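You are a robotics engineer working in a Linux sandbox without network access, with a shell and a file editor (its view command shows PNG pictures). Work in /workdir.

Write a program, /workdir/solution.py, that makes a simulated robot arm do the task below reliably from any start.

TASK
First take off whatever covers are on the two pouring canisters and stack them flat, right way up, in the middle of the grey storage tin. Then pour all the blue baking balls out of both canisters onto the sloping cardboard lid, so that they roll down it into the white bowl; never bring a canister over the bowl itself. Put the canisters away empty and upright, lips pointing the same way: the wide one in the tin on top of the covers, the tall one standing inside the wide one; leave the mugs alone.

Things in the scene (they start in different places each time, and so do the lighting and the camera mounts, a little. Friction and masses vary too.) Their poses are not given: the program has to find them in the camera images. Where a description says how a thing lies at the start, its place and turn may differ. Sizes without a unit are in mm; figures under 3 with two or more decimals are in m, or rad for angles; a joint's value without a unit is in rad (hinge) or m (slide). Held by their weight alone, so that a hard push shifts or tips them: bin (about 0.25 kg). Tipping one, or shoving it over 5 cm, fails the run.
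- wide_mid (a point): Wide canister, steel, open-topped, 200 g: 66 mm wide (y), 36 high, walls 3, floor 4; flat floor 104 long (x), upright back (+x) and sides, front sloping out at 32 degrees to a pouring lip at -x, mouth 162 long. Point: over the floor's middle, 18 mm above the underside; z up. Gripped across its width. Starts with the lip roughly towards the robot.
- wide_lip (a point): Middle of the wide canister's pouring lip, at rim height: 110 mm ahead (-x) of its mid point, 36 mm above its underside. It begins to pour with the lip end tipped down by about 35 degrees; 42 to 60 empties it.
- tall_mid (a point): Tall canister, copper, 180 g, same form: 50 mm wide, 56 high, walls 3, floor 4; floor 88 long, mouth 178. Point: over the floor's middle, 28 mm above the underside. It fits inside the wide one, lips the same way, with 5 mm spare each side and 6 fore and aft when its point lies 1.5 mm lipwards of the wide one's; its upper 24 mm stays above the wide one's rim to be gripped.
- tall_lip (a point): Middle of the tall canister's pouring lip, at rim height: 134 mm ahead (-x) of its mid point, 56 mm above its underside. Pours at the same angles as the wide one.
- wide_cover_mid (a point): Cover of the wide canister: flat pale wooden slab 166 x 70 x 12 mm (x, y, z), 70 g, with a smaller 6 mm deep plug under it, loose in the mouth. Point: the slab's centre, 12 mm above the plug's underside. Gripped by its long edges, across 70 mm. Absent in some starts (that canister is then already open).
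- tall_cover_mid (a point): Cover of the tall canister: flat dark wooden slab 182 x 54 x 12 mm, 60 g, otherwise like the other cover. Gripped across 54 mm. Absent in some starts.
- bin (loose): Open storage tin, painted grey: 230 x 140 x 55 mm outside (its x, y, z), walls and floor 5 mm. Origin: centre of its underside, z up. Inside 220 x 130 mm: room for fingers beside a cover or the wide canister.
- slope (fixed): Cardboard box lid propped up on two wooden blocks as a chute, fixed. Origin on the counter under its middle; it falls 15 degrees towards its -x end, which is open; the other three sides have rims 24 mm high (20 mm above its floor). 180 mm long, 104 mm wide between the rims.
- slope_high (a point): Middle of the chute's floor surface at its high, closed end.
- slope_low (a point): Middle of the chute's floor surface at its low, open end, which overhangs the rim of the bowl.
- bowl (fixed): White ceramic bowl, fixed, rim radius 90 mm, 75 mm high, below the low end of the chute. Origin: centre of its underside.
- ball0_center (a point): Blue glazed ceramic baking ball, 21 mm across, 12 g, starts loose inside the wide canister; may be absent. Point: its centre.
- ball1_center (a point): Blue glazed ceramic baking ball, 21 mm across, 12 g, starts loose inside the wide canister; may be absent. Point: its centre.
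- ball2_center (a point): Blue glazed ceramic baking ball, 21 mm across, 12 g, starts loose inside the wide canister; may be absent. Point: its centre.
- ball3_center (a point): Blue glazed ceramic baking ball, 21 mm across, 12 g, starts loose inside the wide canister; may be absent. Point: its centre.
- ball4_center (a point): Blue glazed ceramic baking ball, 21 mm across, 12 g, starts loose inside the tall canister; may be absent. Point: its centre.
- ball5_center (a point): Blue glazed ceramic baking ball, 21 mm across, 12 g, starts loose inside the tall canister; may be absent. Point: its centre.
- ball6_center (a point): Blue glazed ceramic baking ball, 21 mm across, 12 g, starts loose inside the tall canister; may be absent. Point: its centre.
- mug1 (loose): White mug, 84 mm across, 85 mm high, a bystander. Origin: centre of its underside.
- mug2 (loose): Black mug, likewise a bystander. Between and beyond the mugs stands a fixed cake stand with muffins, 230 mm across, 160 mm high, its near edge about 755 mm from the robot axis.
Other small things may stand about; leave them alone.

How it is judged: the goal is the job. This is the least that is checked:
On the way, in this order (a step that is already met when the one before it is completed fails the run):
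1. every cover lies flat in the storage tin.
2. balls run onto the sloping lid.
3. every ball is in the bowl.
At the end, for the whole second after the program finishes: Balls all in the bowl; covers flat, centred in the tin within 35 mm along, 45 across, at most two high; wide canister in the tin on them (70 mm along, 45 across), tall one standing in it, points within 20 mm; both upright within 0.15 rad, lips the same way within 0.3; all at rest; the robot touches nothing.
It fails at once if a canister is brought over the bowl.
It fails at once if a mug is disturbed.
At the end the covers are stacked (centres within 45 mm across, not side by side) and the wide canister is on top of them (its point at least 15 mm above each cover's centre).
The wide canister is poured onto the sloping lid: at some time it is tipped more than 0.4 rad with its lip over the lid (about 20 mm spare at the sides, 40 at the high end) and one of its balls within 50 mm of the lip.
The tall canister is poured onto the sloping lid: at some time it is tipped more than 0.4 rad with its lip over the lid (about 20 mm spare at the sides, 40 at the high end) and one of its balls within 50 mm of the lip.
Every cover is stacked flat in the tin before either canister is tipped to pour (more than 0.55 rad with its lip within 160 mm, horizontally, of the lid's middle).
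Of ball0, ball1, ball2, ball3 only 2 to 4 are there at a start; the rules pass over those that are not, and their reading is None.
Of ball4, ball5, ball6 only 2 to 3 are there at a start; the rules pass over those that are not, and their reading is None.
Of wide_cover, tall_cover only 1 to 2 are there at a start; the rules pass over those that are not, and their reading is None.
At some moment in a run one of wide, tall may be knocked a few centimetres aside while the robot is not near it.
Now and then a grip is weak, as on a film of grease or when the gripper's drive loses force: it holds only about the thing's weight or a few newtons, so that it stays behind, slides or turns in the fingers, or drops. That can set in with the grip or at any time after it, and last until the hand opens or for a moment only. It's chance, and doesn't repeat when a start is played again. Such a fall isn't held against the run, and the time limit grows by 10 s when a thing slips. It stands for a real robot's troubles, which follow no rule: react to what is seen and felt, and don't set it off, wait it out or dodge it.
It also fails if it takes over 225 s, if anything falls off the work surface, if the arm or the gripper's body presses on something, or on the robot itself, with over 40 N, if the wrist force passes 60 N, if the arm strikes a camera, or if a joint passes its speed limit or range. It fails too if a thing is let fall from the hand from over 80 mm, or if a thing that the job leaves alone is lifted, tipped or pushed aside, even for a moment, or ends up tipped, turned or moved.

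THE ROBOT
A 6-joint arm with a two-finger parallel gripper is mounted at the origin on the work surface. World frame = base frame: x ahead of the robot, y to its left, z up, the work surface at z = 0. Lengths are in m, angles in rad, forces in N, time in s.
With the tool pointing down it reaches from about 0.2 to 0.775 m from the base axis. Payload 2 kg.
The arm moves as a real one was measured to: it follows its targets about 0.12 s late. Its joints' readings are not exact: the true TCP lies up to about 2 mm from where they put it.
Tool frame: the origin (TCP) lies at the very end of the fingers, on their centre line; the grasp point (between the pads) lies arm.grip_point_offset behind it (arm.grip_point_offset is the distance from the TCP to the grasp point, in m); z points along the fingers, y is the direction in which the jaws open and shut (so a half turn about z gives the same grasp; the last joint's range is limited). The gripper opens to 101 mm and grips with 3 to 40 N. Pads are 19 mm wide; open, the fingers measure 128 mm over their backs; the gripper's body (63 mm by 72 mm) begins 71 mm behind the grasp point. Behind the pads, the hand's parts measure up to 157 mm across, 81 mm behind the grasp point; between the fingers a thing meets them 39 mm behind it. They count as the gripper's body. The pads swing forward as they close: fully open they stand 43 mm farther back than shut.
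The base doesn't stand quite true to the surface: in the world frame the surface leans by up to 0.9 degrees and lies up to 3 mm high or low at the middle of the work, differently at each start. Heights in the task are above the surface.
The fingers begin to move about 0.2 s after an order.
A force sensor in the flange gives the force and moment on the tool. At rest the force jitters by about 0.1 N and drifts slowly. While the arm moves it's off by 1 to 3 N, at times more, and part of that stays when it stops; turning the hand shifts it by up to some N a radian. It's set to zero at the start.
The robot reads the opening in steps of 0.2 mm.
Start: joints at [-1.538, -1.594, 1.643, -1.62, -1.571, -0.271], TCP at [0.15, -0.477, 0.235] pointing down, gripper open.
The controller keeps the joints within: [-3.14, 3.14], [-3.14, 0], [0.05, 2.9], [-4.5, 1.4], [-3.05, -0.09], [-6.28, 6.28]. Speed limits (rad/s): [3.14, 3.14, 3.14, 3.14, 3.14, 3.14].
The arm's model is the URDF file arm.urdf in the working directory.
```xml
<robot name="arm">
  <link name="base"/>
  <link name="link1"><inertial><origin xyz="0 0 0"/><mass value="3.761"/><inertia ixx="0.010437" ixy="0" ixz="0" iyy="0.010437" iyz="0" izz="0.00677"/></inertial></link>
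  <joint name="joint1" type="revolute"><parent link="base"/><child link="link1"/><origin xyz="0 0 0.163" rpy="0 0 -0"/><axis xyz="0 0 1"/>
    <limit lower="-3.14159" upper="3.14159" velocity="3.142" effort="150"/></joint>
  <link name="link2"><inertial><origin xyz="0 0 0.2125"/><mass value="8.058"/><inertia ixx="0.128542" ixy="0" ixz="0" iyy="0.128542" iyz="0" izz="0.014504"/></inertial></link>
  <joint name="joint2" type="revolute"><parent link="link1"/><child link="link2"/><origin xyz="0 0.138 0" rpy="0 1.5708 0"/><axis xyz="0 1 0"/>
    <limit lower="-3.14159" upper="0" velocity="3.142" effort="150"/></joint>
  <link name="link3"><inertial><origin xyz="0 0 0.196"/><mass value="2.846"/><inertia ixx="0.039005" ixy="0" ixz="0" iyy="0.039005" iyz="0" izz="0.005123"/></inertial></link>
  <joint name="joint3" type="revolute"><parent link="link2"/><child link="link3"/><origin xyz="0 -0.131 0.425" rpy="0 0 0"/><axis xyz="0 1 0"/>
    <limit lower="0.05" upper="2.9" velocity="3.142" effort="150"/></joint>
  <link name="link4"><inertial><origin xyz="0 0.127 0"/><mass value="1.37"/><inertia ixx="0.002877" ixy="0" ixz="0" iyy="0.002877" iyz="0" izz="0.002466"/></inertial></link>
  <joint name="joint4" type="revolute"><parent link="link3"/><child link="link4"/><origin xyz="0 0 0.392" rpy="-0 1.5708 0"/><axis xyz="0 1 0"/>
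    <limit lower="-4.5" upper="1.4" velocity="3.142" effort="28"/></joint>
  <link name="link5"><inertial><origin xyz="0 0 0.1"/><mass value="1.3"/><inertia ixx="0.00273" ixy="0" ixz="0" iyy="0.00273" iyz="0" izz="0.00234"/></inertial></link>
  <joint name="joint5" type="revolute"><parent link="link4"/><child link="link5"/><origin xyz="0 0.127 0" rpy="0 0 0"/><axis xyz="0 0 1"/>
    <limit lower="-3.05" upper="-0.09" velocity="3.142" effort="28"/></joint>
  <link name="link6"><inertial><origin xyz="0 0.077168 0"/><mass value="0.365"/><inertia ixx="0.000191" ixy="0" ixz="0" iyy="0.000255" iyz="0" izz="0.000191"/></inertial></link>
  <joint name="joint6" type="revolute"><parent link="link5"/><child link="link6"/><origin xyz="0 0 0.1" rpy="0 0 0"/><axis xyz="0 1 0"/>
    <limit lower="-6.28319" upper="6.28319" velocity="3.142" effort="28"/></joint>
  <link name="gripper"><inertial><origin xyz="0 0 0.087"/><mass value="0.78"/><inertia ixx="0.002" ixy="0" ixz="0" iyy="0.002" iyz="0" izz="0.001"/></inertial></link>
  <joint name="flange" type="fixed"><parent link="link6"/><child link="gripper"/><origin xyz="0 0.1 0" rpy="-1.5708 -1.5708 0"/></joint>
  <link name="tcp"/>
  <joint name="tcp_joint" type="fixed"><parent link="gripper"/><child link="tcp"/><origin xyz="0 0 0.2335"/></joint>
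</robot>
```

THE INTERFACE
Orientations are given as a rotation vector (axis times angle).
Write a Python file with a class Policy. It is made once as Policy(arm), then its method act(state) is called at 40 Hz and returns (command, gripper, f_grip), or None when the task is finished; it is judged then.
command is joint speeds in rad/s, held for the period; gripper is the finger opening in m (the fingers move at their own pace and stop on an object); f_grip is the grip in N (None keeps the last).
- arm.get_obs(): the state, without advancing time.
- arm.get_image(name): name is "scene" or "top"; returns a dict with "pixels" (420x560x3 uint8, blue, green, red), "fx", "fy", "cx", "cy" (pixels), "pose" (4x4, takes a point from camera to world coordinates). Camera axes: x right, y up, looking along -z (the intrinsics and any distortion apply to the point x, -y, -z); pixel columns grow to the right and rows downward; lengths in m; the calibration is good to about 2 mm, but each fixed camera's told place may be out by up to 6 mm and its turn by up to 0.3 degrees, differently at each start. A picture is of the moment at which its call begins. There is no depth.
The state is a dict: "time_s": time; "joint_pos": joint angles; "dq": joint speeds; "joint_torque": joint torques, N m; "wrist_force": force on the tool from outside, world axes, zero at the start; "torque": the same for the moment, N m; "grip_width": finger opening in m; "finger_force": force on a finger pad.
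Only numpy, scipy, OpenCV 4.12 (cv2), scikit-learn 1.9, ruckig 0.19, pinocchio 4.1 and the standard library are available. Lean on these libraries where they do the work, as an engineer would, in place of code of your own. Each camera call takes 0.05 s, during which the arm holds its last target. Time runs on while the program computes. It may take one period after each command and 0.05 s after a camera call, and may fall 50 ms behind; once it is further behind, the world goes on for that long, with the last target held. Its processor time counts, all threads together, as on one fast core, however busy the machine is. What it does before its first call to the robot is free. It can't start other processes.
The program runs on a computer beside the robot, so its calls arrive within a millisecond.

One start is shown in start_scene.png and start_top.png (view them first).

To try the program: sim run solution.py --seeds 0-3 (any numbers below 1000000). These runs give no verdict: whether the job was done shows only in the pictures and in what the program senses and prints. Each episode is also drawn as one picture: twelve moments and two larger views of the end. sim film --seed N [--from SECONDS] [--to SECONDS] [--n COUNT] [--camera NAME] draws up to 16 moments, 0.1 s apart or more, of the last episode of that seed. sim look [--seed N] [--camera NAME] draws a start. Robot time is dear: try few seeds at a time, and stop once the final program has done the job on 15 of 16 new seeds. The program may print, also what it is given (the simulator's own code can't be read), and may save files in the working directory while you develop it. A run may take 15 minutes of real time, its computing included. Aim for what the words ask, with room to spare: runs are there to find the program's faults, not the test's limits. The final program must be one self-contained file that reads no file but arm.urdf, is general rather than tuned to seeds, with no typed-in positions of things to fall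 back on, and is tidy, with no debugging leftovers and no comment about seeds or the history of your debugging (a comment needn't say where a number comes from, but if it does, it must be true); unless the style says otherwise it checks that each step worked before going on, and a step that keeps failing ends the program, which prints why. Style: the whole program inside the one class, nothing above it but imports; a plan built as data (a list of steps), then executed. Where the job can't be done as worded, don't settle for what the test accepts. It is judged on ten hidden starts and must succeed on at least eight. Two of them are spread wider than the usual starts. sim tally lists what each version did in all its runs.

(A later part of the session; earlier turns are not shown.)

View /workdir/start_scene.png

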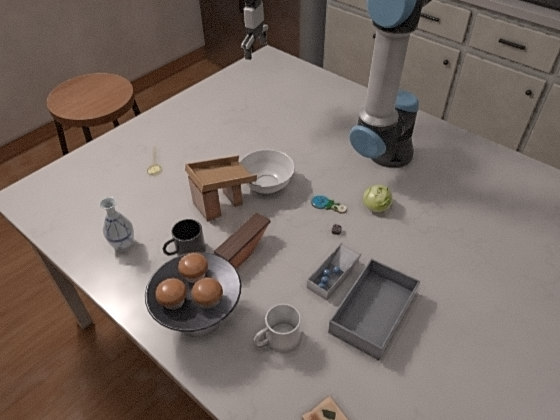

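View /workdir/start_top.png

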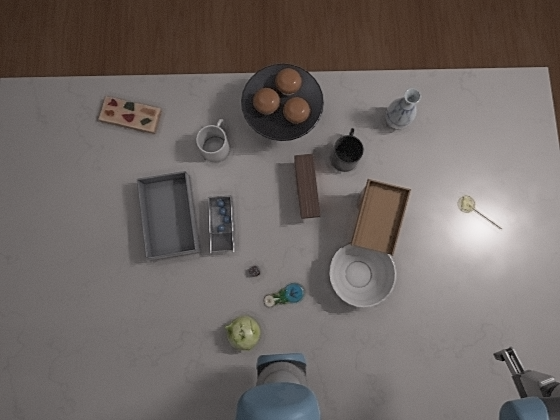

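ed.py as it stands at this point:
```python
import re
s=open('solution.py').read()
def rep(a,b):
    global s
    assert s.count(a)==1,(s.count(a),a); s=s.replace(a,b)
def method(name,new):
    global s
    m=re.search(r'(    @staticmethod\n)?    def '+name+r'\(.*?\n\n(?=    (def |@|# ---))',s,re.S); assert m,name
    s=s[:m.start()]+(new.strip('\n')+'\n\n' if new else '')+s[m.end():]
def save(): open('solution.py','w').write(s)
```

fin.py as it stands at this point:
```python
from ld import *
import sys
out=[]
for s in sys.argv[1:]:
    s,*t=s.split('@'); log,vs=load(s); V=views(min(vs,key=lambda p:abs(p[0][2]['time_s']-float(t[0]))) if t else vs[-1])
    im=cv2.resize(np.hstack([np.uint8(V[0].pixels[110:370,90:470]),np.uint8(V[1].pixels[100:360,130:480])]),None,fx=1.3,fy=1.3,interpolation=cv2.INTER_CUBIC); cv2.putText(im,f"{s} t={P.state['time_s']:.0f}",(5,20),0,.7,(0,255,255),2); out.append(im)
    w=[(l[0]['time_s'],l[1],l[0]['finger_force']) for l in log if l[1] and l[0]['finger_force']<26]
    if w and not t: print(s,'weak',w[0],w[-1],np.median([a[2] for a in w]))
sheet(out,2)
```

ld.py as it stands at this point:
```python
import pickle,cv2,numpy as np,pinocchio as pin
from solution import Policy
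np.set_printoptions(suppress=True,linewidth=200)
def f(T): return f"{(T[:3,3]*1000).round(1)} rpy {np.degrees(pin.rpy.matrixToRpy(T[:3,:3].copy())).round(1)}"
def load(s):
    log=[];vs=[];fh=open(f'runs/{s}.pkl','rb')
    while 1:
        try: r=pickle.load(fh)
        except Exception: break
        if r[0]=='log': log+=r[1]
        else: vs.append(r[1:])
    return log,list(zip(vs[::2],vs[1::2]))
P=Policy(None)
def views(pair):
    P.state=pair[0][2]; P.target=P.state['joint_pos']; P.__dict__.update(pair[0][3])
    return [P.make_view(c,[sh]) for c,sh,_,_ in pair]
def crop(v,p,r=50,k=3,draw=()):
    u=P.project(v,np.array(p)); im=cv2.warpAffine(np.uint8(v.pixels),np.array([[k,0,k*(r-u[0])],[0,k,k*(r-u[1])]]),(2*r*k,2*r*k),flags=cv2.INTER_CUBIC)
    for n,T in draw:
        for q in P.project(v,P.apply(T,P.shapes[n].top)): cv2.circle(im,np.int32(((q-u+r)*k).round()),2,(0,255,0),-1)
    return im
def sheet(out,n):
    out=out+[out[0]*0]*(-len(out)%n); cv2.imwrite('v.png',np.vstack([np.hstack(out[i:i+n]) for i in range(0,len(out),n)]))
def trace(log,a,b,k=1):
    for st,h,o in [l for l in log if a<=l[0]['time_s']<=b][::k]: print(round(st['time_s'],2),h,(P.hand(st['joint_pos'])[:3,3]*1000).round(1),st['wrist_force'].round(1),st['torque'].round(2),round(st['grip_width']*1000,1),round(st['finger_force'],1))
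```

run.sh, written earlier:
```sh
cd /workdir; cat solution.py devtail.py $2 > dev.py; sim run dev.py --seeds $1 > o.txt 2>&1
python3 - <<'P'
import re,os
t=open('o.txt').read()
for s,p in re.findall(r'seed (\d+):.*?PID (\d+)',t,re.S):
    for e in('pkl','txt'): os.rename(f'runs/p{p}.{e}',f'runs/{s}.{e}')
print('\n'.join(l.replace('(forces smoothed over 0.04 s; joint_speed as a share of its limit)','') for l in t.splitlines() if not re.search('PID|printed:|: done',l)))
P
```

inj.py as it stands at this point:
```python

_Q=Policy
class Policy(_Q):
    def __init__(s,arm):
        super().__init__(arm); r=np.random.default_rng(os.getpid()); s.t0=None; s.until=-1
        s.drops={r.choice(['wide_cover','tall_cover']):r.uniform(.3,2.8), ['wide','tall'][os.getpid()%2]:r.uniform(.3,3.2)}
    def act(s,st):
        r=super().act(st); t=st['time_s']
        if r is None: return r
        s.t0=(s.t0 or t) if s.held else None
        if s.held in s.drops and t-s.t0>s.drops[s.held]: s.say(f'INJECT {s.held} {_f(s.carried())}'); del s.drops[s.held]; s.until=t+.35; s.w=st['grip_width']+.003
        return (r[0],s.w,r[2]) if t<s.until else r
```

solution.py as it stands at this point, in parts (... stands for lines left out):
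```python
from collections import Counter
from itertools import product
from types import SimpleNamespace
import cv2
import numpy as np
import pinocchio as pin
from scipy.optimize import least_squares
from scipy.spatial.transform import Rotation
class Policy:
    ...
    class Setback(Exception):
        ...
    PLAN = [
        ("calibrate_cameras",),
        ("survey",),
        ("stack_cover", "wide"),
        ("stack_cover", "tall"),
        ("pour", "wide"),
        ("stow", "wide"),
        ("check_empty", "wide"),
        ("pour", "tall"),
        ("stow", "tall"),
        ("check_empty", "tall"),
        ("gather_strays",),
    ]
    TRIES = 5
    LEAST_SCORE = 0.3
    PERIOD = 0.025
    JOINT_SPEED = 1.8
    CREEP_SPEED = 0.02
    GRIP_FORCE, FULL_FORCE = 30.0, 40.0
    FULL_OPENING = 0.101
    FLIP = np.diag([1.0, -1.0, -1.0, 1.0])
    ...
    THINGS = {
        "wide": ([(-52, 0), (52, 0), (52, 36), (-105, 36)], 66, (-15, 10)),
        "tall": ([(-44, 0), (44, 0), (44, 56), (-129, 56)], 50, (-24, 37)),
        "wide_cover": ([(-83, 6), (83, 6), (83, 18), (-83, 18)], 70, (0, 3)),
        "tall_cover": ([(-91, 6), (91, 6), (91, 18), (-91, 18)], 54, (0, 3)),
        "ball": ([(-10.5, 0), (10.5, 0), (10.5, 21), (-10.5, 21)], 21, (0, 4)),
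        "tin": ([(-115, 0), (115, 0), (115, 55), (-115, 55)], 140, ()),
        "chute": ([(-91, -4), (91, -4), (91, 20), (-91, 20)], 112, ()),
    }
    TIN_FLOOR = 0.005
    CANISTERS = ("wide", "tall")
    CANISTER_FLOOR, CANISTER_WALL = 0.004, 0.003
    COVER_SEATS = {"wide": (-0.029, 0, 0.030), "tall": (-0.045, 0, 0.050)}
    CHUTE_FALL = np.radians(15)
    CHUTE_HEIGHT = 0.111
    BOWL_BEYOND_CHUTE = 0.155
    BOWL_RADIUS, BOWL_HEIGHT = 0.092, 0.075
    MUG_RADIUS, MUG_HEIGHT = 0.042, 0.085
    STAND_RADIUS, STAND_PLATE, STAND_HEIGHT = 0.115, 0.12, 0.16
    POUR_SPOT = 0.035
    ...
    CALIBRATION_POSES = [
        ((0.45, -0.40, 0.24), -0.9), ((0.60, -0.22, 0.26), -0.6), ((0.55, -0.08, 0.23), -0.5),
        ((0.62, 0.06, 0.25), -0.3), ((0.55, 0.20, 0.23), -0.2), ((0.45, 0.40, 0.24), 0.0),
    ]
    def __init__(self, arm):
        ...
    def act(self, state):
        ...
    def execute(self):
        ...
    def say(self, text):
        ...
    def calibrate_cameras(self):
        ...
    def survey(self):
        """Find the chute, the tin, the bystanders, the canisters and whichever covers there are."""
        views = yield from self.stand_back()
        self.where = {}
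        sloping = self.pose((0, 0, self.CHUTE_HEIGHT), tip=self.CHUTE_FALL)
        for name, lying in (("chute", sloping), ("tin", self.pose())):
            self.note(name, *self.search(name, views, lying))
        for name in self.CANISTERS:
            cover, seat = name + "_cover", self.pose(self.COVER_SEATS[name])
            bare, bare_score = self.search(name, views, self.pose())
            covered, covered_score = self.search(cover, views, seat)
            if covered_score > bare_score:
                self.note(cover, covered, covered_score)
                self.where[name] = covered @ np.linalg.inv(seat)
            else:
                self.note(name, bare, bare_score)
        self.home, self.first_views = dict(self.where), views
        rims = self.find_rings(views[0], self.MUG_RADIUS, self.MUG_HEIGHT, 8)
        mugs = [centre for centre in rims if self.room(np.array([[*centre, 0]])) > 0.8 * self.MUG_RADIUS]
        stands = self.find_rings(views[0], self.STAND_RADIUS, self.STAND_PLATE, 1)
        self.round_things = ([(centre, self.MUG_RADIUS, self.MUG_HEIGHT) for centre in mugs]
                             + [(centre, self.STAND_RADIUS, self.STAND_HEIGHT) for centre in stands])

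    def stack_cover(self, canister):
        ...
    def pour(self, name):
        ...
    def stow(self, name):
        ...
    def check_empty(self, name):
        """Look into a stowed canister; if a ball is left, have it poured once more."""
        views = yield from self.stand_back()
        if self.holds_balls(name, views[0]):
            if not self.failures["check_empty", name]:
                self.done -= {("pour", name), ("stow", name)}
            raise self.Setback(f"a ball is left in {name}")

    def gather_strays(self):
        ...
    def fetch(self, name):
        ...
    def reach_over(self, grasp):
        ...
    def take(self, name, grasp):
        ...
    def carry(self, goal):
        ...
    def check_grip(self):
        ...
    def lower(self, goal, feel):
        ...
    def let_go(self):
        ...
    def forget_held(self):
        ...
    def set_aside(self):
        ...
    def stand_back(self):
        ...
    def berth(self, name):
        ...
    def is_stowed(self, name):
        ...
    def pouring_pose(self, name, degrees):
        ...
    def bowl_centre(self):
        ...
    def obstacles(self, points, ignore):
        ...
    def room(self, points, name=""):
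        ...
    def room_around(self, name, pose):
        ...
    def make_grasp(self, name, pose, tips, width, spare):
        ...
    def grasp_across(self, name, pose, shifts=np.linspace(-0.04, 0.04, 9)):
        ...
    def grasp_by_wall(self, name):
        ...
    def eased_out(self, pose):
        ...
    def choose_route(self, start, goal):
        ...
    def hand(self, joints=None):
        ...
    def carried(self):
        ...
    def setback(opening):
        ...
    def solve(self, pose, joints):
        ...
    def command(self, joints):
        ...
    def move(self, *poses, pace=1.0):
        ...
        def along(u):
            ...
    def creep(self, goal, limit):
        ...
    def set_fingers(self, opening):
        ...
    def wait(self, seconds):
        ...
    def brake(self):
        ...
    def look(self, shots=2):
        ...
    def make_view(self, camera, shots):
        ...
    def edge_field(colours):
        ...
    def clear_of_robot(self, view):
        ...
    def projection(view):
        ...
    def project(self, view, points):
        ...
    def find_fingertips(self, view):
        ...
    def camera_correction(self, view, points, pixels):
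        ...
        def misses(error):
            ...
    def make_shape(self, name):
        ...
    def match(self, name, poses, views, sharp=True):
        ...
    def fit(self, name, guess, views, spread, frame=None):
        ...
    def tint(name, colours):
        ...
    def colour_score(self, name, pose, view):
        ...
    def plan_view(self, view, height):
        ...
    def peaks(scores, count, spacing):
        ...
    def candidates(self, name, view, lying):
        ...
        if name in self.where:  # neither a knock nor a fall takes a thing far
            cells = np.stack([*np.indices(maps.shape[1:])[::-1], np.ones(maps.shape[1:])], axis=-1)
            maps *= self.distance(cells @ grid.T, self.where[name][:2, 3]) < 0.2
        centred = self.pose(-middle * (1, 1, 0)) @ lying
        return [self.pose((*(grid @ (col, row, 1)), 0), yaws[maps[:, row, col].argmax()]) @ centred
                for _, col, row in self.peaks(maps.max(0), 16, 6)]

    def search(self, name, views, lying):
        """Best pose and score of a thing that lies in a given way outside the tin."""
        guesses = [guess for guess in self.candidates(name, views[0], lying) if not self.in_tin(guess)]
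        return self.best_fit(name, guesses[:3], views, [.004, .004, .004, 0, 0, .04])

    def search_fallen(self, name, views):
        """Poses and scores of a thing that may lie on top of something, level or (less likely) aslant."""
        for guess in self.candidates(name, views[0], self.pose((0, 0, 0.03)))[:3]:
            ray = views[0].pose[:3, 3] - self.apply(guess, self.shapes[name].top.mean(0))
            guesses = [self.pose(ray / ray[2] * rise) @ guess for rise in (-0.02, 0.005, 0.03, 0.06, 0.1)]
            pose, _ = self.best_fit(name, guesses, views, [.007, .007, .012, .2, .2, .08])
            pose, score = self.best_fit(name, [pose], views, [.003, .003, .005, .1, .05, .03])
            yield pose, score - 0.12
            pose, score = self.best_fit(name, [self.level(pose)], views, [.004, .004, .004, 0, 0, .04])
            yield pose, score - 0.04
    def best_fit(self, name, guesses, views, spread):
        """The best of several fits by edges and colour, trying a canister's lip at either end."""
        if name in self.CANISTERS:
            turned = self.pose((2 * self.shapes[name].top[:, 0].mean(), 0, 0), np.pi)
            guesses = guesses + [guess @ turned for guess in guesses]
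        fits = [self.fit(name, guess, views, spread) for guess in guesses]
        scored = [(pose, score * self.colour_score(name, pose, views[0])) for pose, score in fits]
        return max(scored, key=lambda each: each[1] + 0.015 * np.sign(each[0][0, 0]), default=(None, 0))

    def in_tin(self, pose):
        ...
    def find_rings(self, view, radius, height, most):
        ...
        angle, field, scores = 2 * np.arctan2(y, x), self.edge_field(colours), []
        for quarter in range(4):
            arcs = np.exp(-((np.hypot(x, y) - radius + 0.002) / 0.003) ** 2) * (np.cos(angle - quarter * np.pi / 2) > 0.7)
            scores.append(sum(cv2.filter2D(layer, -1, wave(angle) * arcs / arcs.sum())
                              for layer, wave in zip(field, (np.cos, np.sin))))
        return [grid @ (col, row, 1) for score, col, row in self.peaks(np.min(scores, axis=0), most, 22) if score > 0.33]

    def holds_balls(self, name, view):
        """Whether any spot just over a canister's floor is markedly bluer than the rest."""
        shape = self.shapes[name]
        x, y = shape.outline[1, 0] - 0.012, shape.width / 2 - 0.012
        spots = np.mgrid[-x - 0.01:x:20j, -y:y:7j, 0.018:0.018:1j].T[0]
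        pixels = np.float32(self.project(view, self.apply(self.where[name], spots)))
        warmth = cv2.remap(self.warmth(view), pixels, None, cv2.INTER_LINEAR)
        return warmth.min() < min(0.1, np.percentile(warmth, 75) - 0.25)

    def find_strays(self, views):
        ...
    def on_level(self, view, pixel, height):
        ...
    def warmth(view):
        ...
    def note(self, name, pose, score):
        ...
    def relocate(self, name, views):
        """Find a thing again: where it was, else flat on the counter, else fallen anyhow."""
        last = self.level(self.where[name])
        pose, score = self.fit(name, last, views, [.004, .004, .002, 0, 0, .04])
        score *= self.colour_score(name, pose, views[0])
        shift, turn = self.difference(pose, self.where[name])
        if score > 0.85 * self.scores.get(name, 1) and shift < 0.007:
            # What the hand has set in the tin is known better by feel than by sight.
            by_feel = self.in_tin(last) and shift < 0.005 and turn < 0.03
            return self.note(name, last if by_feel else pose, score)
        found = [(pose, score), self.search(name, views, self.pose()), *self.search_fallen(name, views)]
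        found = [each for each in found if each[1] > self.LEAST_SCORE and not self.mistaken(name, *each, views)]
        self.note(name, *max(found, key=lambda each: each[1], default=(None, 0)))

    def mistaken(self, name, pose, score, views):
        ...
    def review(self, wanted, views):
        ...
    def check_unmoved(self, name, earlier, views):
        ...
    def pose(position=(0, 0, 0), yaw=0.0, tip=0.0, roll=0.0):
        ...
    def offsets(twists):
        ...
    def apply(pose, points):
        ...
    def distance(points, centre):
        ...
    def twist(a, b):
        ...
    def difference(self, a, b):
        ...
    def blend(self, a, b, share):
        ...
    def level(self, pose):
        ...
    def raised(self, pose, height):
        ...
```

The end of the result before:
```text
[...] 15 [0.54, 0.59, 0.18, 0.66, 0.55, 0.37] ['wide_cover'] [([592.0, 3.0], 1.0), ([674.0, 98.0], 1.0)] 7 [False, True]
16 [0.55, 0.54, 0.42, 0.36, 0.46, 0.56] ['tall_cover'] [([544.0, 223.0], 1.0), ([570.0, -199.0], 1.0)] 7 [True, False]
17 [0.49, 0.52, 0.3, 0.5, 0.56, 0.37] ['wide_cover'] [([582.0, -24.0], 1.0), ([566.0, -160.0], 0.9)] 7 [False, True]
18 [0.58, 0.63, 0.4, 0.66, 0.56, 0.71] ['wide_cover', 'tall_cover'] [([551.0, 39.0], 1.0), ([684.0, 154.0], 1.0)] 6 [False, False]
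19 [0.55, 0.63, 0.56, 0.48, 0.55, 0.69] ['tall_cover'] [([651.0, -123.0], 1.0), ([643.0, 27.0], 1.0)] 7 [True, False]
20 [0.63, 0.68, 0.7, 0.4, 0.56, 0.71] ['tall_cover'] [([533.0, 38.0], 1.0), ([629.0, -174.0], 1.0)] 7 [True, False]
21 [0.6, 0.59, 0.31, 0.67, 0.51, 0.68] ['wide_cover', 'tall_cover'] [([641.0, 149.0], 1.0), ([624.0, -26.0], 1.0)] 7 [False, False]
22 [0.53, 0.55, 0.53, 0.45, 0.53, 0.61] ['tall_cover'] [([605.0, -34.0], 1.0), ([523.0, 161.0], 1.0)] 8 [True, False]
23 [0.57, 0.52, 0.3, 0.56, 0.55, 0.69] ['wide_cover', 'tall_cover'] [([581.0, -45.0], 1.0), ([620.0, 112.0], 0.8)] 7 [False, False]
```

```bash
cd /workdir; cat > e5.py <<'E'
from ed import *
method("search",'''
    def search(self, name, views, lying):
        """Likely poses, with their scores, of a thing that lies in a given way outside the tin."""
        guesses = [guess for guess in self.candidates(name, views[0], lying) if not self.in_tin(guess)]
        return [self.best_fit(name, [guess], views, [.004, .004, .004, 0, 0, .04]) for guess in guesses[:4]]

    @staticmethod
    def best(scored):
        return max(scored, key=lambda each: each[1], default=(None, 0))
''')
rep("self.note(name, *self.search(name, views, lying))","self.note(name, *self.best(self.search(name, views, lying)))")
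rep("""self.search(name, views, self.pose())
            covered, covered_score = self.search(cover, views, seat)""","""self.best(
                (pose, score + (0.1 if self.holds_balls(name, pose, views[0]) else -0.1))
                for pose, score in self.search(name, views, self.pose()))
            covered, covered_score = self.best(self.search(cover, views, seat))""")
rep("self.note(name, bare, bare_score)","self.note(name, bare, bare_score - 0.1)")
rep("self.holds_balls(name, views[0])","self.holds_balls(name, self.where[name], views[0])")
rep("def holds_balls(self, name, view)","def holds_balls(self, name, pose, view)")
rep("self.apply(self.where[name], spots)","self.apply(pose, spots)")
rep("*max(found, key=lambda each: each[1], default=(None, 0)))","*self.best(found))")
rep(" + 0.015 * np.sign(each[0][0, 0]), default=(None, 0))"," + 0.015 * np.sign(each[0][0, 0]))")
save()
E
python3 e5.py; cat > inj.py <<'E'

_Q=Policy
class Policy(_Q):
    def __init__(s,arm):
        super().__init__(arm); s.t0=None; s.until=-1; s.drops={}; s.weak=None
    def survey(s):
        yield from super().survey()
        x=s.where['chute'][1,3]
        if 0<x<.33: s.drops={'wide':1.5,'tall':1.3,'tall_cover':.6}
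        elif x<0: s.blocked.update(wide=2,tall=2)
        else: s.weak='tall'; s.drops={'tall_cover':1.7}
    def act(s,st):
        r=super().act(st); t=st['time_s']
        if r is None: return r
        s.t0=(s.t0 or t) if s.held else None
        if s.held and s.held==s.weak and t-s.t0>2 and not s.failures['pour','tall']: return r[0],r[1],3.0
        if s.held in s.drops and t-s.t0>s.drops[s.held]: s.say(f'INJECT {s.held} {_f(s.carried())}'); del s.drops[s.held]; s.until=t+.35; s.w=st['grip_width']+.003
        return (r[0],s.w,r[2]) if t<s.until else r
E
bash run.sh 23 | tail -25; grep -q Traceback o.txt || { bash run.sh 7-9 inj.py | cut -c1-160; python3 fin.py 23 7 8 9; grep -E "grasp|inhand|put" runs/{23,8}.txt;  grep -E "inhand tall " runs/9.txt; }
```

View /workdir/v.png

```text
seed 23: stopped at 10.20 s: the program stopped with an error, or used up its computing time (10.2 s)
  peaks : {'wrist_N': 1.34, 'joint_speed': 0.44}
    Traceback (most recent call last):
      File "/workdir/dev.py", line 972, in act
        r=super().act(st); s.log.append((st,s.held,s.opening))
      File "/workdir/dev.py", line 107, in act
        self.speed = next(self.commands, None)
                     ~~~~^^^^^^^^^^^^^^^^^^^^^
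      File "/workdir/dev.py", line 122, in execute
        yield from getattr(self, step[0])(*step[1:])
      File "/workdir/dev.py", line 157, in survey
        self.note(name, *self.best(self.search(name, views, lying)))
                                   ~~~~~~~~~~~^^^^^^^^^^^^^^^^^^^^
      File "/workdir/dev.py", line 980, in search
        r=super().search(n,*a,**k); s.dbg('  search',n,_f(r[0]),round(float(r[1]),2)); return r
                                                       ~~^^^^^^
      File "/workdir/dev.py", line 964, in _f
        return 'None' if T is None else f"{(T[:3,3]*1000).round(1)} rpy {np.degrees(pin.rpy.matrixToRpy(T[:3,:3].copy())).round(1)}"
                                            ~^^^^^^
    TypeError: tuple indices must be integers or slices, not tuple
seed 23 drawn, picture: /workdir/pics/film_45_23.png
1 run
```

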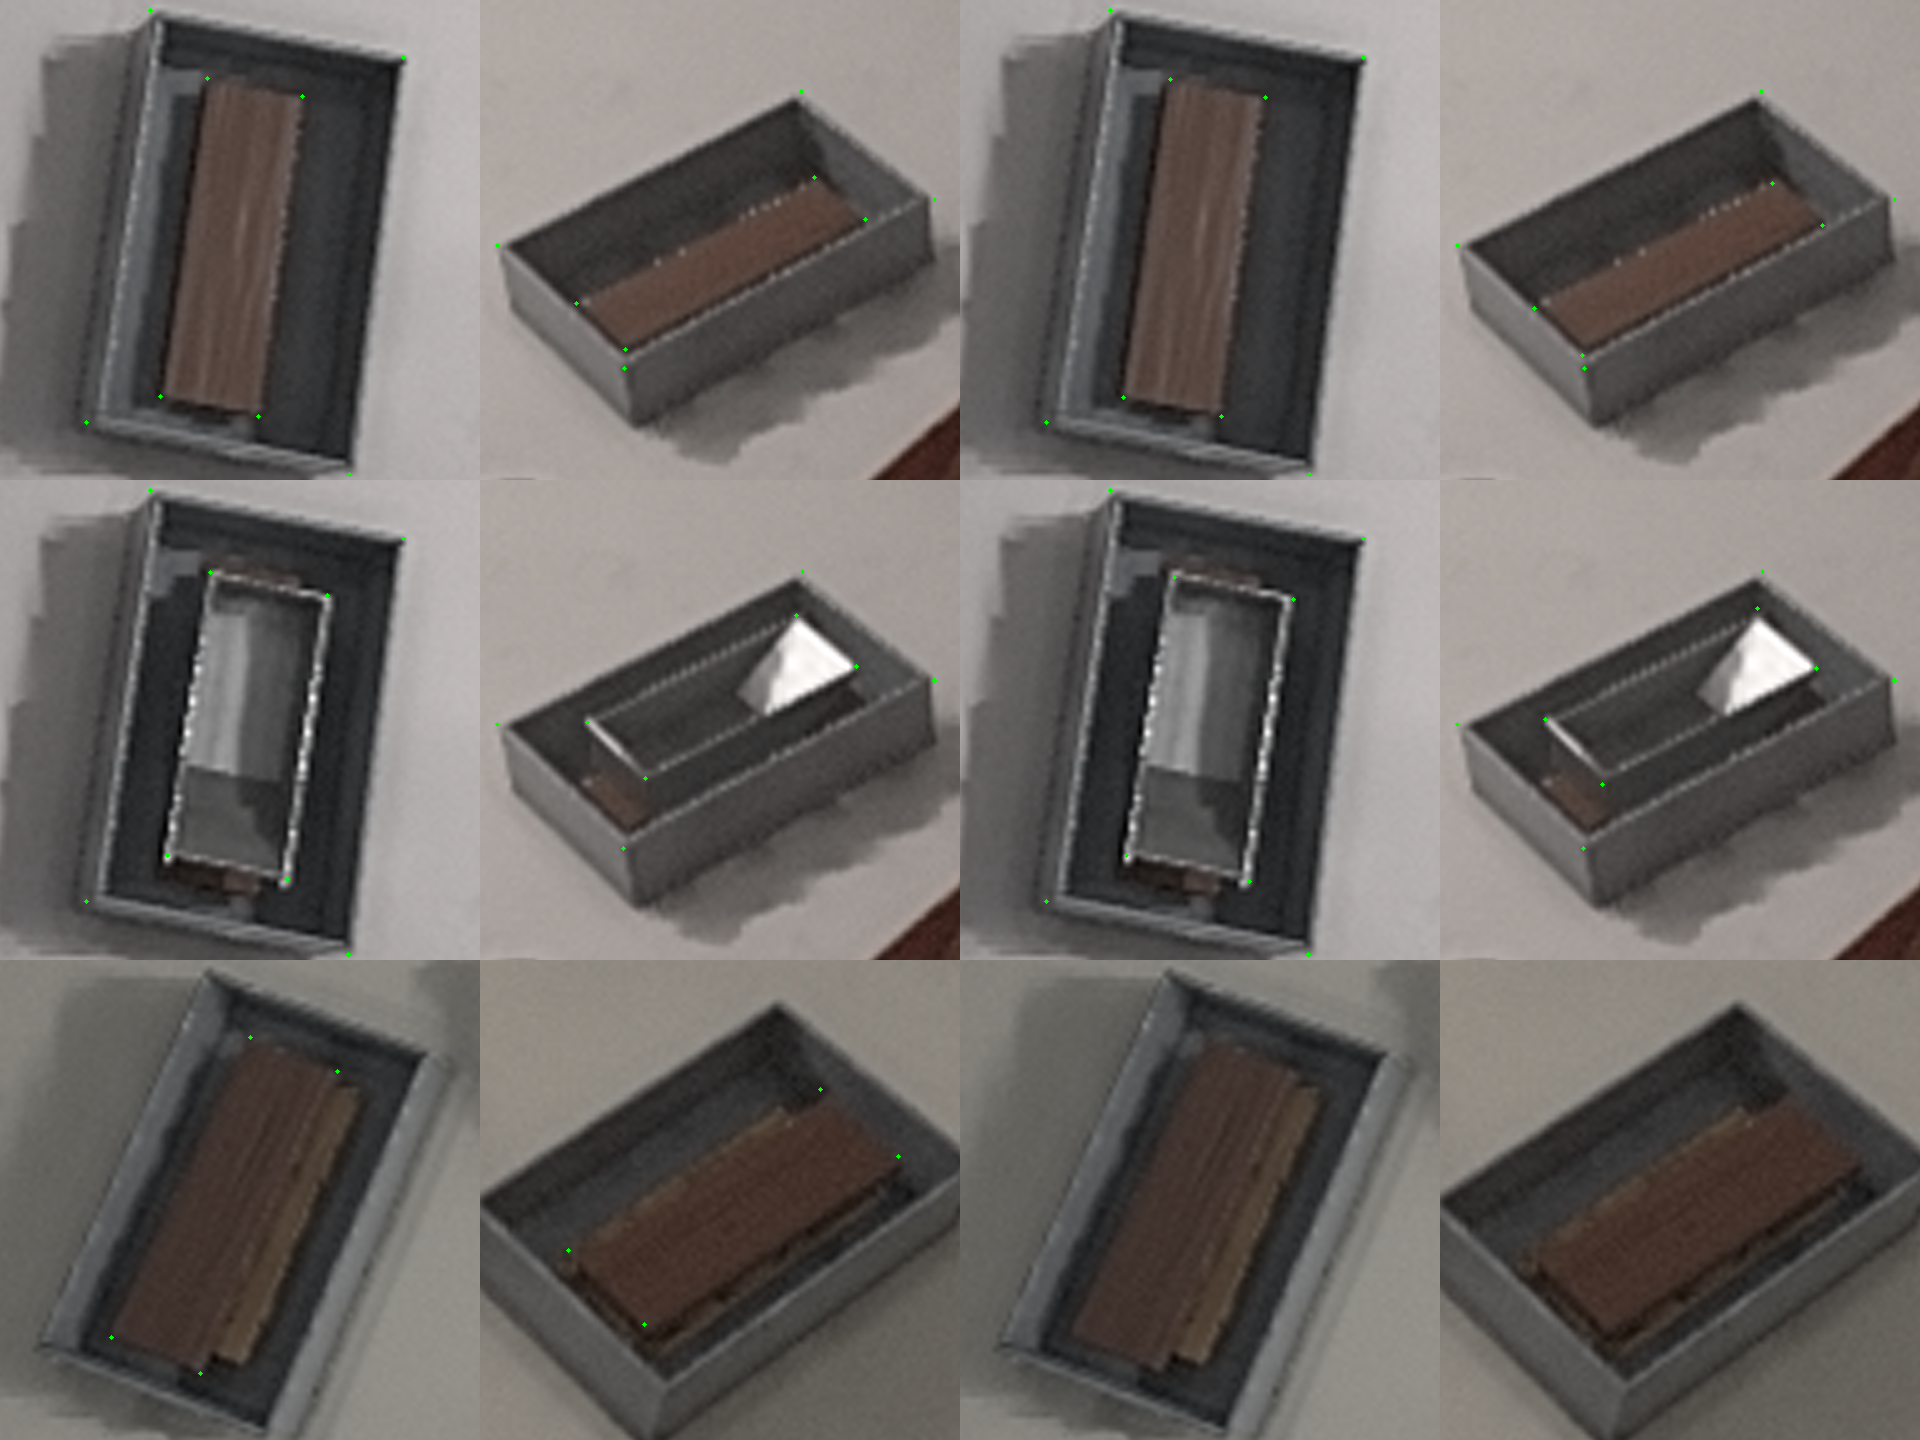

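```bash
cd /workdir; sed -i 's/found = \[(pose, score), self.search(/found = [(pose, score), *self.search(/' solution.py; sed -i "s/s.dbg('  search',n,_f(r\[0\]),round(float(r\[1\]),2))/s.dbg('  search',n,_f(s.best(r)[0]),np.round([a[1] for a in r],2))/" devtail.py
bash run.sh 23 | tail -25; grep -q Traceback o.txt || { bash run.sh 7-9 inj.py | cut -c1-160; python3 fin.py 23 7 8 9; grep -hE "grasp|inhand|put" runs/{23,8}.txt;  grep -E "inhand tall " runs/9.txt; }
```

```text
seed 23: ran (99.47 s, 6.47 s of it while the program computed)
  peaks : {'wrist_N': 13.02, 'joint_speed': 0.48}
      30.7 s  stack_cover tall: tall_cover has moved
seed 23 drawn, picture: /workdir/pics/film_46_23.png
1 run
seed 7: ran (132.68 s, 9.53 s of it while the program computed)
  peaks : {'wrist_N': 15.24, 'joint_speed': 0.54}
      17.8 s  INJECT tall_cover [542.8 -69.8  97. ] rpy [-0.  -0.   1.6]
      18.4 s  stack_cover tall: tall_cover slipped out of the hand
      44.1 s  INJECT wide [633.8 128.2 180.8] rpy [-0.2 -1.9 20.9]
      44.7 s  pour wide: wide slipped out of the hand
      52.5 s  pour wide: wide slipped out of the hand
      66.7 s  pour wide: wide had to be moved into the open first
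     101.6 s  INJECT tall [588.3 -67.  178.5] rpy [ 0.  -0.   1.6]
     102.3 s  pour tall: tall slipped out of the hand
     111.4 s  pour tall: the fingers closed to 55 mm on tall
     119.1 s  pour tall: the fingers closed to 55 mm on tall
     125.1 s  pour tall: the hand met something on its way to tall
     131.2 s  pour tall: the hand met something on its way to tall
     131.4 s  giving up: pour tall failed 5 times
seed 8: ran (122.8 s, 8.55 s of it while the program computed)
  peaks : {'wrist_N': 12.17, 'joint_speed': 0.5}
      52.5 s  pour wide: wide had to be moved into the open first
      92.4 s  pour tall: tall had to be moved into the open first
seed 9: ran (49.52 s, 3.82 s of it while the program computed)
  peaks : {'wrist_N': 14.09, 'joint_speed': 0.44}
      18.7 s  INJECT tall_cover [ 532.9 -157.    97. ] rpy [-0.  -0.   4.9]
      19.3 s  stack_cover tall: tall_cover slipped out of the hand
      28.0 s  stack_cover tall: the hand met something on its way to tall_cover
      34.6 s  stack_cover tall: the hand met something on its way to tall_cover
      41.3 s  stack_cover tall: the hand met something on its way to tall_cover
      48.0 s  stack_cover tall: the hand met something on its way to tall_cover
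      48.2 s  giving up: stack_cover tall failed 5 times
seed 7 drawn, picture: /workdir/pics/film_49_7.png
seed 8 drawn, picture: /workdir/pics/film_49_8.png
seed 9 drawn, picture: /workdir/pics/film_49_9.png
3 run
7 weak (17.9917, 'tall_cover', 0.0) (102.2667, 'tall', 0.0) 22.034815549850464
8 weak (47.2083, 'wide', 19.96919184923172) (91.825, 'tall', 25.688208639621735) 25.489346534013748
9 weak (18.9083, 'tall_cover', 0.0) (19.3083, 'tall_cover', 0.0) 0.0
  14.9 grasp wide_cover [  0.    0.  -12.3] rpy [ 0. -0.  0.] 0.077 0.0052
  21.4 inhand wide_cover [  0.4   0.  -12.6] rpy [-0.  -0.1 -0. ]
  24.0 put wide_cover [-0.  -0.   1.3] rpy [-0.  0. -0.] goal [615.1 303.8   5.3] rpy [ -0.   -0.  -13.4]
  35.1 grasp tall_cover [ 0.   0.  -5.9] rpy [0. 0. 0.] 0.07 0.0651
  40.3 inhand tall_cover [-0.8 -0.  -6.1] rpy [-0.   0.1 -0. ]
  42.8 put tall_cover [-0.  -0.   0.3] rpy [-0.  0. -0.] goal [615.3 303.7  23.3] rpy [  0.   -0.  -13.3]
  49.0 grasp wide [-15.    0.   -3.5] rpy [-0. -0.  0.] 0.077 0.0063
  55.5 inhand wide [-14.4   0.   -2.4] rpy [0.  0.2 0. ]
  56.6 inhand wide [-14.5   0.   -1.5] rpy [0.  0.2 0. ]
  61.5 inhand wide [-15.1   0.   -1.3] rpy [-0.   0.1  0. ]
  66.2 inhand wide [-15.7   0.   -1.7] rpy [-0.   0.1  0. ]
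  68.7 put wide [-0.  -0.   0.8] rpy [-0.  0.  0.] goal [637.5 298.8  41.3] rpy [ -0.   -0.  -13.3]
  74.1 grasp tall [-24.    0.   29.3] rpy [ 0. -0.  0.] 0.066 0.0822
  80.2 inhand tall [-23.2  -0.   29.2] rpy [ 0.   0.1 -0. ]
  81.2 inhand tall [-24.2  -0.   29.9] rpy [0.  0.3 0. ]
  86.0 inhand tall [-24.5  -0.   30. ] rpy [-0.   0.4  0. ]
  90.9 inhand tall [-23.5  -0.   29.8] rpy [-0.   0.5  0. ]
  94.4 put tall [-0.  -0.   0.4] rpy [ 0.  0. -0.] goal [635.1 299.3  45.9] rpy [  0.    0.  -13.3]
  14.5 grasp wide_cover [  0.   -0.  -12.3] rpy [0. 0. 0.] 0.086 0.0649
  20.3 inhand wide_cover [  1.   -0.  -12.6] rpy [-0.  -0.1 -0. ]
  22.9 put wide_cover [-0.  -0.  -0.2] rpy [-0.  0. -0.] goal [549.9 437.1   5.6] rpy [ 0.  -0.   9.8]
  29.8 grasp tall_cover [-0.   0.  -5.9] rpy [0. 0. 0.] 0.07 0.0731
  35.7 inhand tall_cover [ 0.1  0.  -5.9] rpy [-0.  0.  0.]
  38.0 put tall_cover [-0.  -0.  -1.2] rpy [ 0.  0. -0.] goal [550.2 437.4  23.6] rpy [ 0.  -0.   9.9]
  44.7 grasp wide [-15.  -31.5  25.9] rpy [-0.  0.  0.] 0.015 0.0408
  49.2 inhand wide [-15.7 -31.5  27. ] rpy [0.  0.2 0. ]
  51.9 put wide [-0.  -0.   2.8] rpy [-0.  0. -0.] goal [671.8 121.   -0.7] rpy [ -0.   -0.  -13.2]
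  58.6 grasp wide [-15.   -0.   -3.5] rpy [0. 0. 0.] 0.082 0.0382
  65.1 inhand wide [-14.3  -0.    3.4] rpy [0.  0.4 0. ]
  66.2 inhand wide [-13.5  -0.    3.8] rpy [ 0.   0.4 -0. ]
  71.0 inhand wide [-13.9  -0.    3.6] rpy [ 0.   0.3 -0. ]
  75.8 inhand wide [-15.3  -0.    2.4] rpy [ 0.   0.3 -0. ]
  78.3 put wide [-0.  -0.  -0.2] rpy [ 0.  0. -0.] goal [572.4 441.7  41.6] rpy [0.  0.  9.9]
  83.7 grasp tall [-24.   23.5  36.9] rpy [ 0. -0.  0.] 0.015 0.1612
  88.9 inhand tall [-24.1  23.5  37.2] rpy [-0.   0.1  0. ]
  91.8 put tall [-0.   0.  -0.1] rpy [0. 0. 0.] goal [575.5 -49.9  -0.3] rpy [ 0.   0.  13.2]
  97.5 grasp tall [-24.    0.   29.3] rpy [-0.  0.  0.] 0.066 0.0682
 103.5 inhand tall [-24.6   0.   29.3] rpy [ 0.  -0.1  0. ]
 104.4 inhand tall [-24.8   0.   29.3] rpy [-0. -0.  0.]
 109.3 inhand tall [-25.1   0.   29.6] rpy [-0.  -0.3  0. ]
 114.3 inhand tall [-26.3   0.   28.3] rpy [-0.  -0.3  0. ]
 117.8 put tall [-0.  -0.   0.4] rpy [ 0.  0. -0.] goal [570.  441.3  45.3] rpy [ 0.  -0.   9.9]
```

View /workdir/v.png

```bash
cd /workdir; sed -n '/INJECT/,/34.6/p' runs/9.txt; sed -n '/INJECT wide/,/66.7/p;/INJECT tall /,/119.1/p' runs/7.txt | grep -v tin; grep -E "wide " runs/8.txt | sed -n 1,14p; python3 -c "
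from ld import *
log,vs=load(7); trace(log,51.6,52.6,4)
log,vs=load(8); trace(log,60,62.6,8)"
```

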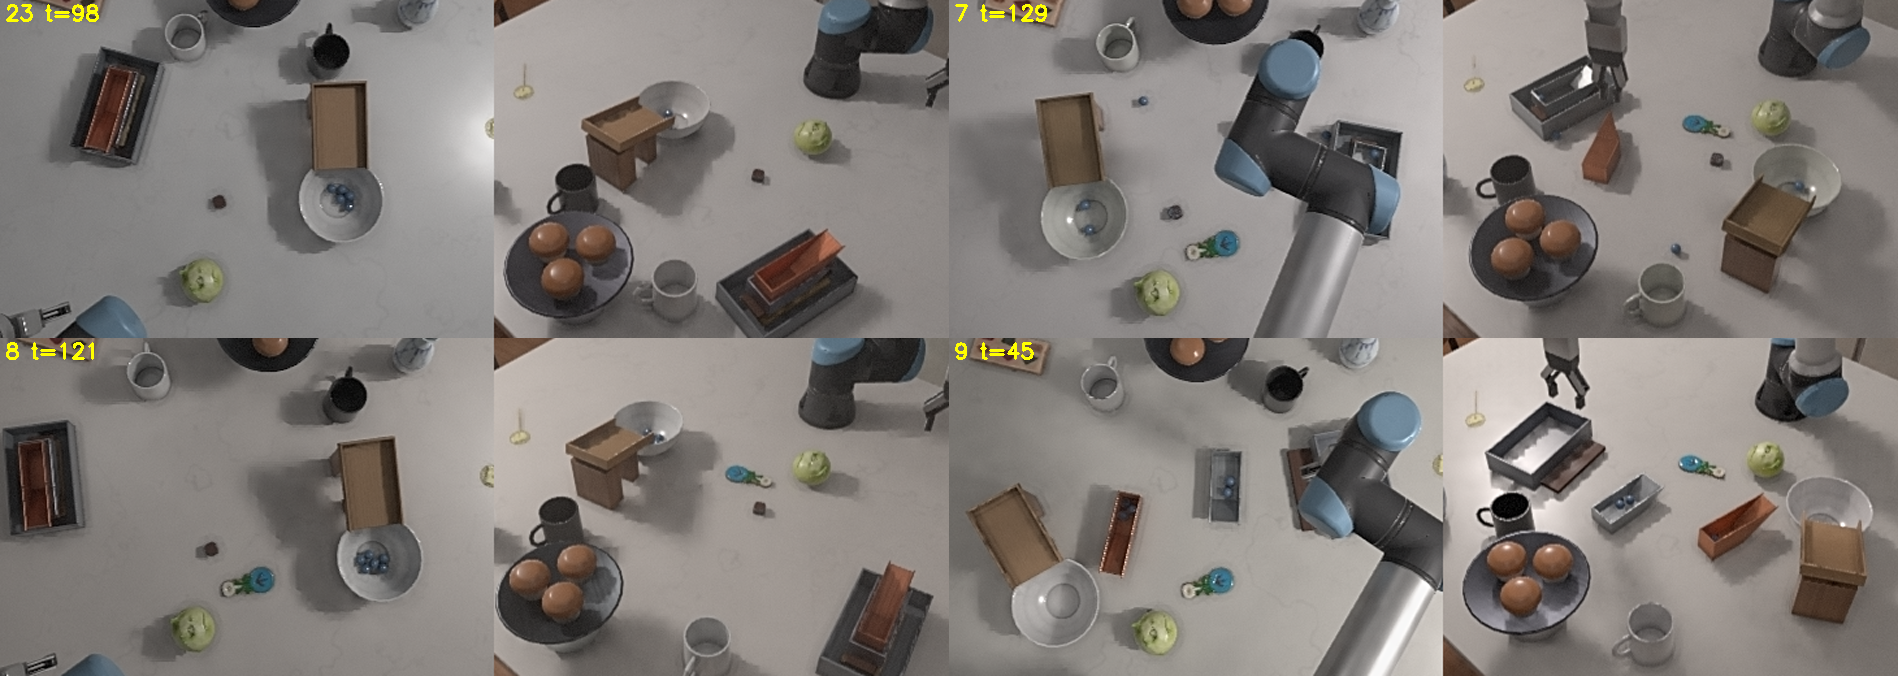

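```text
  18.7 ## INJECT tall_cover [ 532.9 -157.    97. ] rpy [-0.  -0.   4.9]
  19.3 ## stack_cover tall: tall_cover slipped out of the hand
  21.6 note tin [ 555.5 -332.7   -2.4] rpy [-0.  -0.   9.7] 0.68
  21.6   search tall_cover [ 542.3 -232.5   -0.5] rpy [-0.  -0.   8.2] [0.67 0.46 0.58 0.37]
  21.6 note tall_cover [ 542.3 -232.5   -0.5] rpy [-0.  -0.   8.2] 0.67
  21.6 note wide [577.2 -53.2  -4. ] rpy [ 0.   0.  -4.1] 0.7
  24.7 grasp tall_cover [ 0.   0.  -5.9] rpy [ 0. -0.  0.] 0.061 -0.0021
  28.0 ## stack_cover tall: the hand met something on its way to tall_cover
  29.7 note tin [ 555.6 -332.9   -2.4] rpy [-0.  -0.   9.7] 0.68
  29.7 note tall_cover [ 542.7 -232.6   -0.3] rpy [-0. -0.  8.] 0.68
  29.7 note wide [577.1 -53.1  -4. ] rpy [ 0.  -0.  -4.1] 0.7
  31.3 grasp tall_cover [-0.  -0.  -5.9] rpy [ 0. -0.  0.] 0.061 -0.002
  34.6 ## stack_cover tall: the hand met something on its way to tall_cover
  44.1 ## INJECT wide [633.8 128.2 180.8] rpy [-0.2 -1.9 20.9]
  44.7 ## pour wide: wide slipped out of the hand
  46.5   search wide [648.3 207.3   3.4] rpy [ 0.   0.  39.1] [0.63 0.37 0.48 0.13]
  46.5 note wide [648.3 207.3   3.4] rpy [ 0.   0.  39.1] 0.63
  46.5 note tall [588.  -68.3   1. ] rpy [ 0.  -0.   1.6] 0.72
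  49.5 grasp wide [-15.  -31.5  25.9] rpy [0. 0. 0.] 0.015 0.0335
  52.5 ## pour wide: wide slipped out of the hand
  55.2   search wide [648.2 207.3   2.5] rpy [-0.  -0.  39.6] [0.64 0.37 0.41 0.12]
  55.2 note wide [648.2 207.3   2.5] rpy [-0.  -0.  39.6] 0.64
  55.2 note tall [588.  -68.1   1.3] rpy [ 0.  -0.   1.6] 0.72
  58.1 grasp wide [-15.  -31.5  25.9] rpy [ 0. -0.  0.] 0.015 0.0333
  63.8 inhand wide [-14.3 -31.5  25.1] rpy [-0.   0.2  0. ]
  66.2 put wide [-0.   0.  10.2] rpy [ 0.  0. -0.] goal [667.6 121.8   1.7] rpy [ 0.  -0.  22.7]
  66.7 ## pour wide: wide had to be moved into the open first
 101.6 ## INJECT tall [588.3 -67.  178.5] rpy [ 0.  -0.   1.6]
 102.3 ## pour tall: tall slipped out of the hand
 104.1   search tall [ 582.7 -109.4   -1.3] rpy [ 0. -0. 24.] [0.44 0.3  0.3  0.25]
 104.1 note tall [ 582.7 -109.4   -1.3] rpy [ 0. -0. 24.] 0.44
 104.1 note wide [ 507.2 -323.3   21.4] rpy [  0.    0.  -12.1] 0.72
 107.1 grasp tall [-24.   -0.   29.3] rpy [ 0. -0.  0.] 0.066 0.0794
 111.4 ## pour tall: the fingers closed to 55 mm on tall
 113.1 note tall [ 582.8 -110.2   -1.9] rpy [ 0. -0. 23.] 0.43
 113.1 note wide [ 507.2 -323.3   21.4] rpy [  0.    0.  -12.1] 0.73
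 114.9 grasp tall [-24.    0.   29.3] rpy [-0. -0.  0.] 0.066 0.0786
 119.1 ## pour tall: the fingers closed to 55 mm on tall
  10.1   search wide [583.  547.7   3.2] rpy [-0.  -0.   7.8] [0.24 0.24 0.23 0.16]
  26.2   search wide [671.1 123.1   2.4] rpy [  0.   -0.  -13.7] [0.58 0.45 0.21 0.48]
  26.2 note wide [671.1 123.1   2.4] rpy [  0.   -0.  -13.7] 0.58
  41.2 note wide [671.6 123.2   2.9] rpy [ -0.    0.  -13.6] 0.59
  44.7 grasp wide [-15.  -31.5  25.9] rpy [-0.  0.  0.] 0.015 0.0408
  49.2 inhand wide [-15.7 -31.5  27. ] rpy [0.  0.2 0. ]
  51.9 put wide [-0.  -0.   2.8] rpy [-0.  0. -0.] goal [671.8 121.   -0.7] rpy [ -0.   -0.  -13.2]
  52.5 ## pour wide: wide had to be moved into the open first
  55.2   search wide [671.2 122.8   1.6] rpy [  0.    0.  -13.2] [0.58 0.44 0.48 0.24]
  55.2 note wide [671.6 122.9   2.2] rpy [  0.    0.  -12.9] 0.58
  58.6 grasp wide [-15.   -0.   -3.5] rpy [0. 0. 0.] 0.082 0.0382
  65.1 inhand wide [-14.3  -0.    3.4] rpy [0.  0.4 0. ]
  66.2 inhand wide [-13.5  -0.    3.8] rpy [ 0.   0.4 -0. ]
  71.0 inhand wide [-13.9  -0.    3.6] rpy [ 0.   0.3 -0. ]
51.62 None [656.5 173.4  29.3] [-4.7  0.8  0.2] [0.02 0.09 0.06] 15.0 0.0
51.72 None [656.5 173.4  29.3] [-4.8  0.6  0.4] [0.02 0.09 0.07] 13.0 0.0
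51.82 None [656.6 173.4  29.4] [-3.5  0.2  1.9] [ 0.1  -0.16  0.06] 1.6 18.6
51.92 None [656.7 173.4  29.5] [-4.5  0.1  2. ] [0.02 0.08 0.08] 1.4 21.8
52.02 None [656.6 173.4  29.4] [-5.   0.7  0.3] [0.01 0.07 0.05] 2.4 7.8
52.12 None [656.6 173.4  29.3] [-4.4  0.1  0.8] [0.01 0.07 0.05] 2.6 5.1
52.22 wide [656.6 173.4  29.3] [-4.4  0.3  0.3] [0.02 0.07 0.06] 2.6 5.1
52.32 wide [656.4 173.4  29.6] [-5.  -0.1 -0.6] [-0.04  0.05  0.06] 2.6 5.0
52.42 wide [656.3 173.4  32.4] [-4.9 -0.9 -1. ] [-0.06  0.03  0.06] 2.6 4.5
52.52 wide [656.3 173.3  40.5] [-5.6 -1.1 -1.2] [-0.07  0.05  0.06] 2.4 4.2
60.02 None [657.  126.2  25.8] [ 6.6 -0.9  0.8] [ 0.01 -0.   -0.07] 82.0 0.0
60.22 None [657.  126.2  22. ] [ 6.7 -0.8  0.2] [ 0.01 -0.   -0.08] 82.0 0.0
60.42 None [657.  126.2  18. ] [ 6.8 -0.4 -0.3] [ 0.01 -0.01 -0.08] 82.0 0.0
60.62 None [657.  126.2  14.1] [ 6.4 -0.5  0. ] [ 0.   -0.01 -0.07] 82.0 0.0
60.82 None [657.  126.2  10.2] [ 6.4 -0.3  0.4] [-0.   -0.01 -0.08] 82.0 0.0
61.02 None [657.  126.2   6.2] [ 6.8 -0.8 -0. ] [ 0.01 -0.01 -0.08] 82.0 0.0
61.22 None [657.  126.2   2.3] [ 6.6 -0.5  0.1] [ 0.01 -0.01 -0.08] 82.0 0.0
61.42 None [657.  126.2  -1. ] [ 6.4 -0.2  0.4] [ 0.01  0.   -0.08] 82.0 0.0
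61.62 None [657.  126.2  -1.3] [ 6.3 -0.4  0.4] [ 0.01 -0.01 -0.08] 82.0 0.0
61.82 None [657.2 126.2  -1. ] [ 5.7 -0.4  4.7] [-0.06  0.12 -0.08] 65.4 37.8
62.02 wide [657.  126.2  -1.2] [ 6.1 -0.3  0.4] [-0.02 -0.04 -0.08] 65.8 6.8
62.22 wide [656.8 126.2   1.7] [ 5.1 -0.   5.3] [ 0.    0.59 -0.08] 65.0 46.1
62.42 wide [656.6 126.2  23.9] [ 4.9 -1.4 -4.2] [-0.    0.01 -0.07] 65.0 52.4
```

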